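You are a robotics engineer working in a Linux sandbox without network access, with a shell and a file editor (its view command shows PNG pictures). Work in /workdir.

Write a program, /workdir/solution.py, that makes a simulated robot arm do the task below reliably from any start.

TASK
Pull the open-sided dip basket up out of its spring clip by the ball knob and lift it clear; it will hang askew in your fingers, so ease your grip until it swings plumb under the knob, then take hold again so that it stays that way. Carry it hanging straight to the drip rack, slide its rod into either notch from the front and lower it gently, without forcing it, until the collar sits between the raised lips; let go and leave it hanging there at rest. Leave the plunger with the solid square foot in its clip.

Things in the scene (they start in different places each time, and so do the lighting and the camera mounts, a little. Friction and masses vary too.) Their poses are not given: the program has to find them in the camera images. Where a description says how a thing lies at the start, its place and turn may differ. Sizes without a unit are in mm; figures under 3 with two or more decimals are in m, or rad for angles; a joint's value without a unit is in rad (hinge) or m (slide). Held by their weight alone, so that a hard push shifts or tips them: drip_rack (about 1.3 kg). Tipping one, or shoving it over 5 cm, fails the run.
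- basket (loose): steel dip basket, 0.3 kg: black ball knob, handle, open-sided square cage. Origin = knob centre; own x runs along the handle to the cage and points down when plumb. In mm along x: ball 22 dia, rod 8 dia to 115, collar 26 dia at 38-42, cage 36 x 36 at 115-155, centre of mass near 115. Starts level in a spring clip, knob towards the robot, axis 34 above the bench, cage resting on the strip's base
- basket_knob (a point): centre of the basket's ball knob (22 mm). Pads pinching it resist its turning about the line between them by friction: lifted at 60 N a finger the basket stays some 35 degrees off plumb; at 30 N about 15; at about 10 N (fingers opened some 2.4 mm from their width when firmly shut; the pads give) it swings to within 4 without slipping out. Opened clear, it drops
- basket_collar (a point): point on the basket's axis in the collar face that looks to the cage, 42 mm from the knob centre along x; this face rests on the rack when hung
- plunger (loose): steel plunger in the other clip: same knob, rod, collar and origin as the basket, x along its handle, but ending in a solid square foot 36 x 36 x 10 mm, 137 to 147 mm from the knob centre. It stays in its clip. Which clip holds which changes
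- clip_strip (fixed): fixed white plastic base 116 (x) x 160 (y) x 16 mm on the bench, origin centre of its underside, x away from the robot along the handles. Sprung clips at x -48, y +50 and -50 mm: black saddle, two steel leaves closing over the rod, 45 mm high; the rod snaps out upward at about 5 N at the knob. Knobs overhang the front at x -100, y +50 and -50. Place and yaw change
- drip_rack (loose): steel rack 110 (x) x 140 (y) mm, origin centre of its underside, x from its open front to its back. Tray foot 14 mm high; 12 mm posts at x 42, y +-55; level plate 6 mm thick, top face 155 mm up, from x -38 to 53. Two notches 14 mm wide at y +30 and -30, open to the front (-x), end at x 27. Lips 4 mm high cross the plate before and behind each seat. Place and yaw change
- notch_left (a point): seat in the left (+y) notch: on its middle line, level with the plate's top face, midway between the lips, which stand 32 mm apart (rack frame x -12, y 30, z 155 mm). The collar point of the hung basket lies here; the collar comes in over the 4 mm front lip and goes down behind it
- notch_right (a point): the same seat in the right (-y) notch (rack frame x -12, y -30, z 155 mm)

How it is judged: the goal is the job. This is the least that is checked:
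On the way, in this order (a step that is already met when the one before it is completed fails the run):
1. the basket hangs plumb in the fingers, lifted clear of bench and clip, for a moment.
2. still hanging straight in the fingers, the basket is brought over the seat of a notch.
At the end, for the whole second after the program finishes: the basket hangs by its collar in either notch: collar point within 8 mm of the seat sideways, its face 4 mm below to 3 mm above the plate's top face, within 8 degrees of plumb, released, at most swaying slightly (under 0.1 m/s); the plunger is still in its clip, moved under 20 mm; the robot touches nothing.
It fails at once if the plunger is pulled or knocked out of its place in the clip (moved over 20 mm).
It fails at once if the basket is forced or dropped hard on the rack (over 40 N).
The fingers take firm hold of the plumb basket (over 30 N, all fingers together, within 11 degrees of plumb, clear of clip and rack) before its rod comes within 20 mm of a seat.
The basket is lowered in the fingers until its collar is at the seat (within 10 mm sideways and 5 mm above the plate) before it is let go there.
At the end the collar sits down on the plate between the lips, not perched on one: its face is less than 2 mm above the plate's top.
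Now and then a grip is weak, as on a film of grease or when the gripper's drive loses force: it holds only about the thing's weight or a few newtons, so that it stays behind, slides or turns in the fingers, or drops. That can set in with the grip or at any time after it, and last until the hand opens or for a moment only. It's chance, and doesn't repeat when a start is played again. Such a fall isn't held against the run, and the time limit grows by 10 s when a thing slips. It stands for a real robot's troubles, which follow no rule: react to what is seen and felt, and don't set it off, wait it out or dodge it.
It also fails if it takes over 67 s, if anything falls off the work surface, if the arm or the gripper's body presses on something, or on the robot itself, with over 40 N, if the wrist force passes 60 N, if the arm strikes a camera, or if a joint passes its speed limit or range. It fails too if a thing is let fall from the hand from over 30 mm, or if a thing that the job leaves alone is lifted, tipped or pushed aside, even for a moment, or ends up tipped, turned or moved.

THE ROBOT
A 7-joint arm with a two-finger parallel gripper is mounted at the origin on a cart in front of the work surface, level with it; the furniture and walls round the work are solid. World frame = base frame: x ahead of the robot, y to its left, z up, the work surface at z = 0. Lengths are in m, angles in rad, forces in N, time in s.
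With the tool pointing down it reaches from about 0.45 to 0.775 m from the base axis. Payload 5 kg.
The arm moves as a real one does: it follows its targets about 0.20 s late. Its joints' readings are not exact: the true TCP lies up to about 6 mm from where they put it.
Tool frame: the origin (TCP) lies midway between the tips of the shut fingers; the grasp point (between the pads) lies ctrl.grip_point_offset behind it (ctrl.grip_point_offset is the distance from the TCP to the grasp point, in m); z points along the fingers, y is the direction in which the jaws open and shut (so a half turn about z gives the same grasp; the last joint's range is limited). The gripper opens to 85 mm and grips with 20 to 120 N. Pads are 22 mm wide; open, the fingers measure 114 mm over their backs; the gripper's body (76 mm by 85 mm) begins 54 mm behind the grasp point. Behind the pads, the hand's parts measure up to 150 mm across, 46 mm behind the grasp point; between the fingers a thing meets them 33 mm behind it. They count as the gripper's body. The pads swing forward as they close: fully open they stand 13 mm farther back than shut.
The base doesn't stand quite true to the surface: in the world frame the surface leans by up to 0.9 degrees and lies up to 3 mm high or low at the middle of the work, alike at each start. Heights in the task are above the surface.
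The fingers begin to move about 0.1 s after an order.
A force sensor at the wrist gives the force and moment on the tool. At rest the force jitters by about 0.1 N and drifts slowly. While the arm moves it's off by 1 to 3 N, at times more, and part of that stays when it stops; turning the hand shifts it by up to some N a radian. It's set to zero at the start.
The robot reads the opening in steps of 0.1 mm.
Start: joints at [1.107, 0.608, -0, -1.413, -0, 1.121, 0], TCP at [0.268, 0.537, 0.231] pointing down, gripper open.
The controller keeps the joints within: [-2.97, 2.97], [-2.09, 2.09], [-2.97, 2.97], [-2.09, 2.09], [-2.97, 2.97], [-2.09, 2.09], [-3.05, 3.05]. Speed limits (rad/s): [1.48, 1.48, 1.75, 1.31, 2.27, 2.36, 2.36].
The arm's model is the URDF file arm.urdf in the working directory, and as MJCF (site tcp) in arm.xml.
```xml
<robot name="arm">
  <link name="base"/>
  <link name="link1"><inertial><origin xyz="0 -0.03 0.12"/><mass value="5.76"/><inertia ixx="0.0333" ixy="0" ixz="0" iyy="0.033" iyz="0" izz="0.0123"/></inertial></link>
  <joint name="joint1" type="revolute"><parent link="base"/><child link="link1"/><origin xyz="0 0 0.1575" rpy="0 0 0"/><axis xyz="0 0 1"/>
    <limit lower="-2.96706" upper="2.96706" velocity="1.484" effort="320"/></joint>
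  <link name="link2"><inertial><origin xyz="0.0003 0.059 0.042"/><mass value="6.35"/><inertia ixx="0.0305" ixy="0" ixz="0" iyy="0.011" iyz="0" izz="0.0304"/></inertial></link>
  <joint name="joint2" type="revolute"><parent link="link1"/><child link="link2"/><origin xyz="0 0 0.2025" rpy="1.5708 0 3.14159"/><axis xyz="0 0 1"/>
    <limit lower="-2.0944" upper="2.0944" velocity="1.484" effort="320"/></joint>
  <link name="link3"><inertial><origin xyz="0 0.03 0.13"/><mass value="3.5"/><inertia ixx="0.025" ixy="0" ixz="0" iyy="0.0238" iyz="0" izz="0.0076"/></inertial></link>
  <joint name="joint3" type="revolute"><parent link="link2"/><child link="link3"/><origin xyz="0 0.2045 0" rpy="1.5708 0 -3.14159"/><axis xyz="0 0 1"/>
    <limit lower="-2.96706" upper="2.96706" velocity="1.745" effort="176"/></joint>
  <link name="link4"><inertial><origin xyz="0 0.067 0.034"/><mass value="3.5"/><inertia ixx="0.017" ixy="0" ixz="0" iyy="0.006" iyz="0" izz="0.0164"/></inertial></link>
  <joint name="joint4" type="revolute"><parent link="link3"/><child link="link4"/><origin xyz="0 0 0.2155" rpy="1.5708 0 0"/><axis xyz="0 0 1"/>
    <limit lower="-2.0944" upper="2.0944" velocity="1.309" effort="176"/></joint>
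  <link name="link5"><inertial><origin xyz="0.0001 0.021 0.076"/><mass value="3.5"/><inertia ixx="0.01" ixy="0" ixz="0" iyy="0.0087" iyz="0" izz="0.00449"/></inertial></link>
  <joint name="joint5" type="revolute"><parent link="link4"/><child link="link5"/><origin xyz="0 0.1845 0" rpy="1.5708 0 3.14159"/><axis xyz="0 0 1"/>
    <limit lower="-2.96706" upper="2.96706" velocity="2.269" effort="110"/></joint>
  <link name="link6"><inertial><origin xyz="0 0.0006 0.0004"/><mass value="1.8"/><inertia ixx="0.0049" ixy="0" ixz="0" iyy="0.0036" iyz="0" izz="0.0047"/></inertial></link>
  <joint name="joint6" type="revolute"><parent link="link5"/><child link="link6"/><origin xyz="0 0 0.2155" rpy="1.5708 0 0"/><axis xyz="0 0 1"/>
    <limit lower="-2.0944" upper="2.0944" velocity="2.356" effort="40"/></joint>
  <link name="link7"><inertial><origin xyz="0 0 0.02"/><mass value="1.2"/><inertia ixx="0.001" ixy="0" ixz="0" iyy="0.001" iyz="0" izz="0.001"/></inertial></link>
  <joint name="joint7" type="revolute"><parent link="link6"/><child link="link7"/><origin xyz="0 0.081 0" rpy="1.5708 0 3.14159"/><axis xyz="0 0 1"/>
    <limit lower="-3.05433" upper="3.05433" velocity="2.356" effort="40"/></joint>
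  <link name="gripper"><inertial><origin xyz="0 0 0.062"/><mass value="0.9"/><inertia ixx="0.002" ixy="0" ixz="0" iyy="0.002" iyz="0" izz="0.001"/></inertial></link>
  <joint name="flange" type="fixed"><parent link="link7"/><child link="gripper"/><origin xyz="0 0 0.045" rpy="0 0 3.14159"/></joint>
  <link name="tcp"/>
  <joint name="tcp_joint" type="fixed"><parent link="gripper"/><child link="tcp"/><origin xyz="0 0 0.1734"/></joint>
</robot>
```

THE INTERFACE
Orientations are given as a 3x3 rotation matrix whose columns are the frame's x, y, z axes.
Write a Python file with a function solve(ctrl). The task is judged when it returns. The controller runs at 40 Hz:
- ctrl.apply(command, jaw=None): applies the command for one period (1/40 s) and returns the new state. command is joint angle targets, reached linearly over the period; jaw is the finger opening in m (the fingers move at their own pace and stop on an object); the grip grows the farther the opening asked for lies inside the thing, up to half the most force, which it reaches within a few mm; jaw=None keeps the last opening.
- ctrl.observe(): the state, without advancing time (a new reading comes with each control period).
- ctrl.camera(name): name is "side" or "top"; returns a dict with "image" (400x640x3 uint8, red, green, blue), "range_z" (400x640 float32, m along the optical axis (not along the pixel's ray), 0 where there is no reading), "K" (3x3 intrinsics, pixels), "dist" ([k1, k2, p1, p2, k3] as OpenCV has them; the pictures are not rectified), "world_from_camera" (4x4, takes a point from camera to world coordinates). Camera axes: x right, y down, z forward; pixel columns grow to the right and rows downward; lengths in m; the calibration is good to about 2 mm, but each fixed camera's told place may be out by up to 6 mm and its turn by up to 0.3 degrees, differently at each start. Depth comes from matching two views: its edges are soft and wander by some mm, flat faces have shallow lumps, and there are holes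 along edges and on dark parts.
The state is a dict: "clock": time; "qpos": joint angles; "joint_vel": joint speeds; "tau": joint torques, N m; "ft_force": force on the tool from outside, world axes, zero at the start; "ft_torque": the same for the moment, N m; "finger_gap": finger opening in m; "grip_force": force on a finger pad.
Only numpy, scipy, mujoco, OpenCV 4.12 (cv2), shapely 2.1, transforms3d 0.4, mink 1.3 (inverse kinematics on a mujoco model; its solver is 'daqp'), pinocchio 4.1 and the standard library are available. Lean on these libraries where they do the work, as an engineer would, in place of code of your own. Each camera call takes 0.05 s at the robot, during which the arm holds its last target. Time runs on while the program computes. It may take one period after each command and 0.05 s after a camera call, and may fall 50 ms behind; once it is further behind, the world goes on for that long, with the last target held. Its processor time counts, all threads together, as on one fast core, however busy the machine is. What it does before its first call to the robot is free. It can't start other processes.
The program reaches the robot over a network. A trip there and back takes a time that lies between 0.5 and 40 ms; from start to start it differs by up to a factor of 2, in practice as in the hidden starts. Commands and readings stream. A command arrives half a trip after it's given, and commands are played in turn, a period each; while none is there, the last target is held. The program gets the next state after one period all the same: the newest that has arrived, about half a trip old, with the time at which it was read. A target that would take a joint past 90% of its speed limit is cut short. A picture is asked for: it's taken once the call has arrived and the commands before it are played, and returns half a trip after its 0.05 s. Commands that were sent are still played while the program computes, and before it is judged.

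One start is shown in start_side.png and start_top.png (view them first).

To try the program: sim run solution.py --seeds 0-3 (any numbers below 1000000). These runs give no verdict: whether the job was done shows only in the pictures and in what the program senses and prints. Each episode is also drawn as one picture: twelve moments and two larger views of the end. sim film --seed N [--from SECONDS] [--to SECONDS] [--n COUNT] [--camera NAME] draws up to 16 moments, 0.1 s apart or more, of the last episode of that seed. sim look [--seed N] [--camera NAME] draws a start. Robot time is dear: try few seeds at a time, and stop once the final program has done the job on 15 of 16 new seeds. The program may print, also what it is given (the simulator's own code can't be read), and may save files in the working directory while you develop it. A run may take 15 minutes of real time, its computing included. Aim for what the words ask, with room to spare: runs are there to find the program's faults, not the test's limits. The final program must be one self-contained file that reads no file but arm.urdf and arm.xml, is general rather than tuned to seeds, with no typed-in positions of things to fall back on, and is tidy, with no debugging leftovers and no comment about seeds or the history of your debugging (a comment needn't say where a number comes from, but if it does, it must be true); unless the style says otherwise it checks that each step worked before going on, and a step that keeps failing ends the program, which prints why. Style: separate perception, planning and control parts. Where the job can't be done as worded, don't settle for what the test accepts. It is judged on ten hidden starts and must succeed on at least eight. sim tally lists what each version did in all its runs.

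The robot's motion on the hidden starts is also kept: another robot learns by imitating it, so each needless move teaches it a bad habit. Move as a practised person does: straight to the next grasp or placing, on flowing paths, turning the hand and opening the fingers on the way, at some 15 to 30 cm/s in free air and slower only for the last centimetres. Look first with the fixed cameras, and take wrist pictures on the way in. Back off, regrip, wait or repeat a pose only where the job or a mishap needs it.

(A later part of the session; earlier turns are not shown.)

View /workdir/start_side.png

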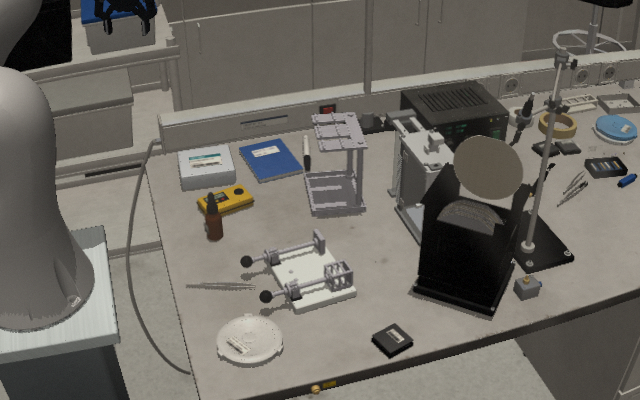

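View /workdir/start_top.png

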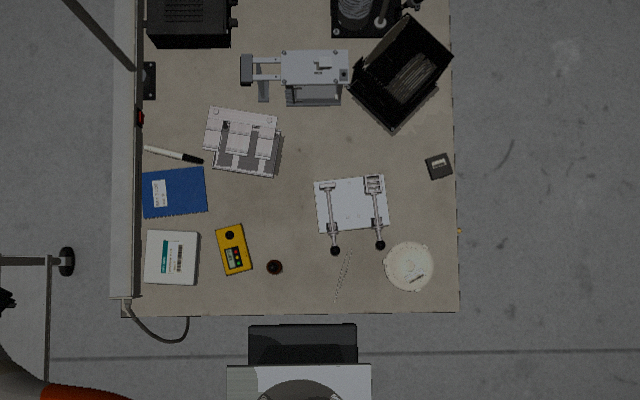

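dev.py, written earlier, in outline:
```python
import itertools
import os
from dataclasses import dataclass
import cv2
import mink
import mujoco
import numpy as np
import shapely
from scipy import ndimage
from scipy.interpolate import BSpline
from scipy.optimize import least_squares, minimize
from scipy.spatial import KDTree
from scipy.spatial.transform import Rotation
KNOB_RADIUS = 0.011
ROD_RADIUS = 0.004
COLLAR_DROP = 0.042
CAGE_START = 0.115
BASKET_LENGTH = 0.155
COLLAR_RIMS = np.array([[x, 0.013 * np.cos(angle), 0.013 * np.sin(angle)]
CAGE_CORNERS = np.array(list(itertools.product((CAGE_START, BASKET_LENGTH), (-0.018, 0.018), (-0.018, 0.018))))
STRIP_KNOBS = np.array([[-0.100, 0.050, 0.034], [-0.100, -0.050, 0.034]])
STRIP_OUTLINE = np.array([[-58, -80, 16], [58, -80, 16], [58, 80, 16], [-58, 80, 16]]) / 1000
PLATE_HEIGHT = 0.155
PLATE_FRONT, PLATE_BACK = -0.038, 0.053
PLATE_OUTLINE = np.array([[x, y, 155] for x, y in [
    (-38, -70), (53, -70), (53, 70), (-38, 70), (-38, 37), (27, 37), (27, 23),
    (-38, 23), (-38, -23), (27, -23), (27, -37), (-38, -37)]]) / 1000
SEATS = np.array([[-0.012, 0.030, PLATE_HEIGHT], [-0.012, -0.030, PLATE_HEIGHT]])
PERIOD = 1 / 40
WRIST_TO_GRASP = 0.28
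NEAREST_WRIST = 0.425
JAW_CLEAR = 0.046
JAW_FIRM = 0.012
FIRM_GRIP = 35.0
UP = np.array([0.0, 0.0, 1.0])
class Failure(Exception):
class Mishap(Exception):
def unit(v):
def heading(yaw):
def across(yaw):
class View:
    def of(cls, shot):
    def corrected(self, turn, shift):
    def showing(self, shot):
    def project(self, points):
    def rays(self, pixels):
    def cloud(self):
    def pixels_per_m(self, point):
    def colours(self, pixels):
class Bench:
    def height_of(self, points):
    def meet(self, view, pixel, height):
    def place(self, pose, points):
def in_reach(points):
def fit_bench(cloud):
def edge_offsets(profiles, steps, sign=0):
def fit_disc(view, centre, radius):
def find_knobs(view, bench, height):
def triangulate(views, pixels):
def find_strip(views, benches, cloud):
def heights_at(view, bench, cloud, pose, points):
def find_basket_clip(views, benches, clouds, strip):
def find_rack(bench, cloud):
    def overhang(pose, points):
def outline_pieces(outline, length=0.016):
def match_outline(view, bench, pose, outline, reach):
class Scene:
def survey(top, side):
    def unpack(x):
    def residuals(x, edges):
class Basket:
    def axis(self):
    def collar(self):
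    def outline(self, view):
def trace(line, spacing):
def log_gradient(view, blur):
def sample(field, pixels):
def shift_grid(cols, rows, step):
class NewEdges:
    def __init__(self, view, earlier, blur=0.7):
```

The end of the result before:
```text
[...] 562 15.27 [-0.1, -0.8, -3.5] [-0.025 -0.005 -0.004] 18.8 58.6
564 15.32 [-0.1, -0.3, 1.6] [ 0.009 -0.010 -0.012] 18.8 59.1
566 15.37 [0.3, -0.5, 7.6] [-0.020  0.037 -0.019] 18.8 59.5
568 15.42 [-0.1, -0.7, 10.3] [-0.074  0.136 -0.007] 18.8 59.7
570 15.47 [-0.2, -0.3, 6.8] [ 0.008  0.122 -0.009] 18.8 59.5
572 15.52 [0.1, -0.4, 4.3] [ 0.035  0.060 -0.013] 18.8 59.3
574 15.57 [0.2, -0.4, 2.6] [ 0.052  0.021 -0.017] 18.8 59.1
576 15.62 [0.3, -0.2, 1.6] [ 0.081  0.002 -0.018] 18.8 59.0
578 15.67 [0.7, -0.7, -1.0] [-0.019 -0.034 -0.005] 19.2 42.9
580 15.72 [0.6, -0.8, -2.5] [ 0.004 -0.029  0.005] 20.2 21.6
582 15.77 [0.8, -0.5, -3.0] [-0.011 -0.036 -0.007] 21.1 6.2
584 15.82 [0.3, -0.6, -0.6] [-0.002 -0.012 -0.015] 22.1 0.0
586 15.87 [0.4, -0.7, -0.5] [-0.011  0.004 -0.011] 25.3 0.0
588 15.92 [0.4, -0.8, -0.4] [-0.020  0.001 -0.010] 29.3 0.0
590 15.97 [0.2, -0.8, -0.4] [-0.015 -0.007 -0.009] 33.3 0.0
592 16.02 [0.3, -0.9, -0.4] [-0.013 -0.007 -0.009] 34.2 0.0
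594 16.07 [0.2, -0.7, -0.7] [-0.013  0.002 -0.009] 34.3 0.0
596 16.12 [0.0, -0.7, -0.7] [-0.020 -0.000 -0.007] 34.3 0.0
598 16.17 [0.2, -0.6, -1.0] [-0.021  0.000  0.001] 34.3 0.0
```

```bash
cd /workdir; cat > t4.py <<'E'
import pickle,sys
from dev import *
np.set_printoptions(precision=2,suppress=True)
m=mujoco.MjModel.from_xml_path('arm.xml');m.site('tcp').pos[2]-=.0187;d=mujoco.MjData(m)
def fk(q):
    d.qpos[:]=q;mujoco.mj_kinematics(m,d);return d.site('tcp').xpos.copy(),d.site('tcp').xmat.reshape(3,3).copy()
T=[]
for f in sys.argv[1:]:
    L=pickle.load(open(f,'rb'));S=L['states'];sh=L['shots']
    s=survey(View.of(sh[0][2]),View.of(sh[1][2]))
    for n,k,c in [a for a in sh[2:] if .015<S[a[1]-1]['finger_gap']<.022][:2]:
        p,R=fk(S[k-1]['qpos']);p=p-L['offset'];v=s.side.showing(c);yaw=np.arctan2(R[1,0],R[0,0])
        b=see_held_basket(v,s.side,p,yaw);o0=v.project(p)-[30,2];Z=8
        im=cv2.warpAffine(v.image[...,::-1],np.array([[Z,0,-Z*o0[0]],[0,Z,-Z*o0[1]]]),(520,760),flags=cv2.INTER_CUBIC);im=(255*np.clip(im/np.percentile(im,99),0,1)).astype('u1')
        if b:
          for q in b.outline(v)[0]:cv2.circle(im,tuple(np.rint((q-o0)*Z).astype(int)),1,(0,0,255),-1)
        T.append(im)
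cv2.imwrite('pics/z.png',np.vstack([np.hstack(T[0::2]),np.hstack(T[1::2])]))
E
python t4.py data/r_375527.pkl data/r_390808.pkl data/r_391640.pkl
```

View /workdir/pics/z.png

```text
held 0.625025726480351 4.800000000000001 [-0.25  1.75]
held 0.6299476216767859 3.9 [-0.75  3.  ]
held 0.4764215349535434 2.4000000000000004 [-0.5  1.5]
held 0.5463968890450895 0.30000000000000027 [-0.5  1. ]
held 0.46181989162466414 6.900000000000001 [0. 1.]
held 0.45787815932926756 6.8999999999999995 [0.5  1.75]
```

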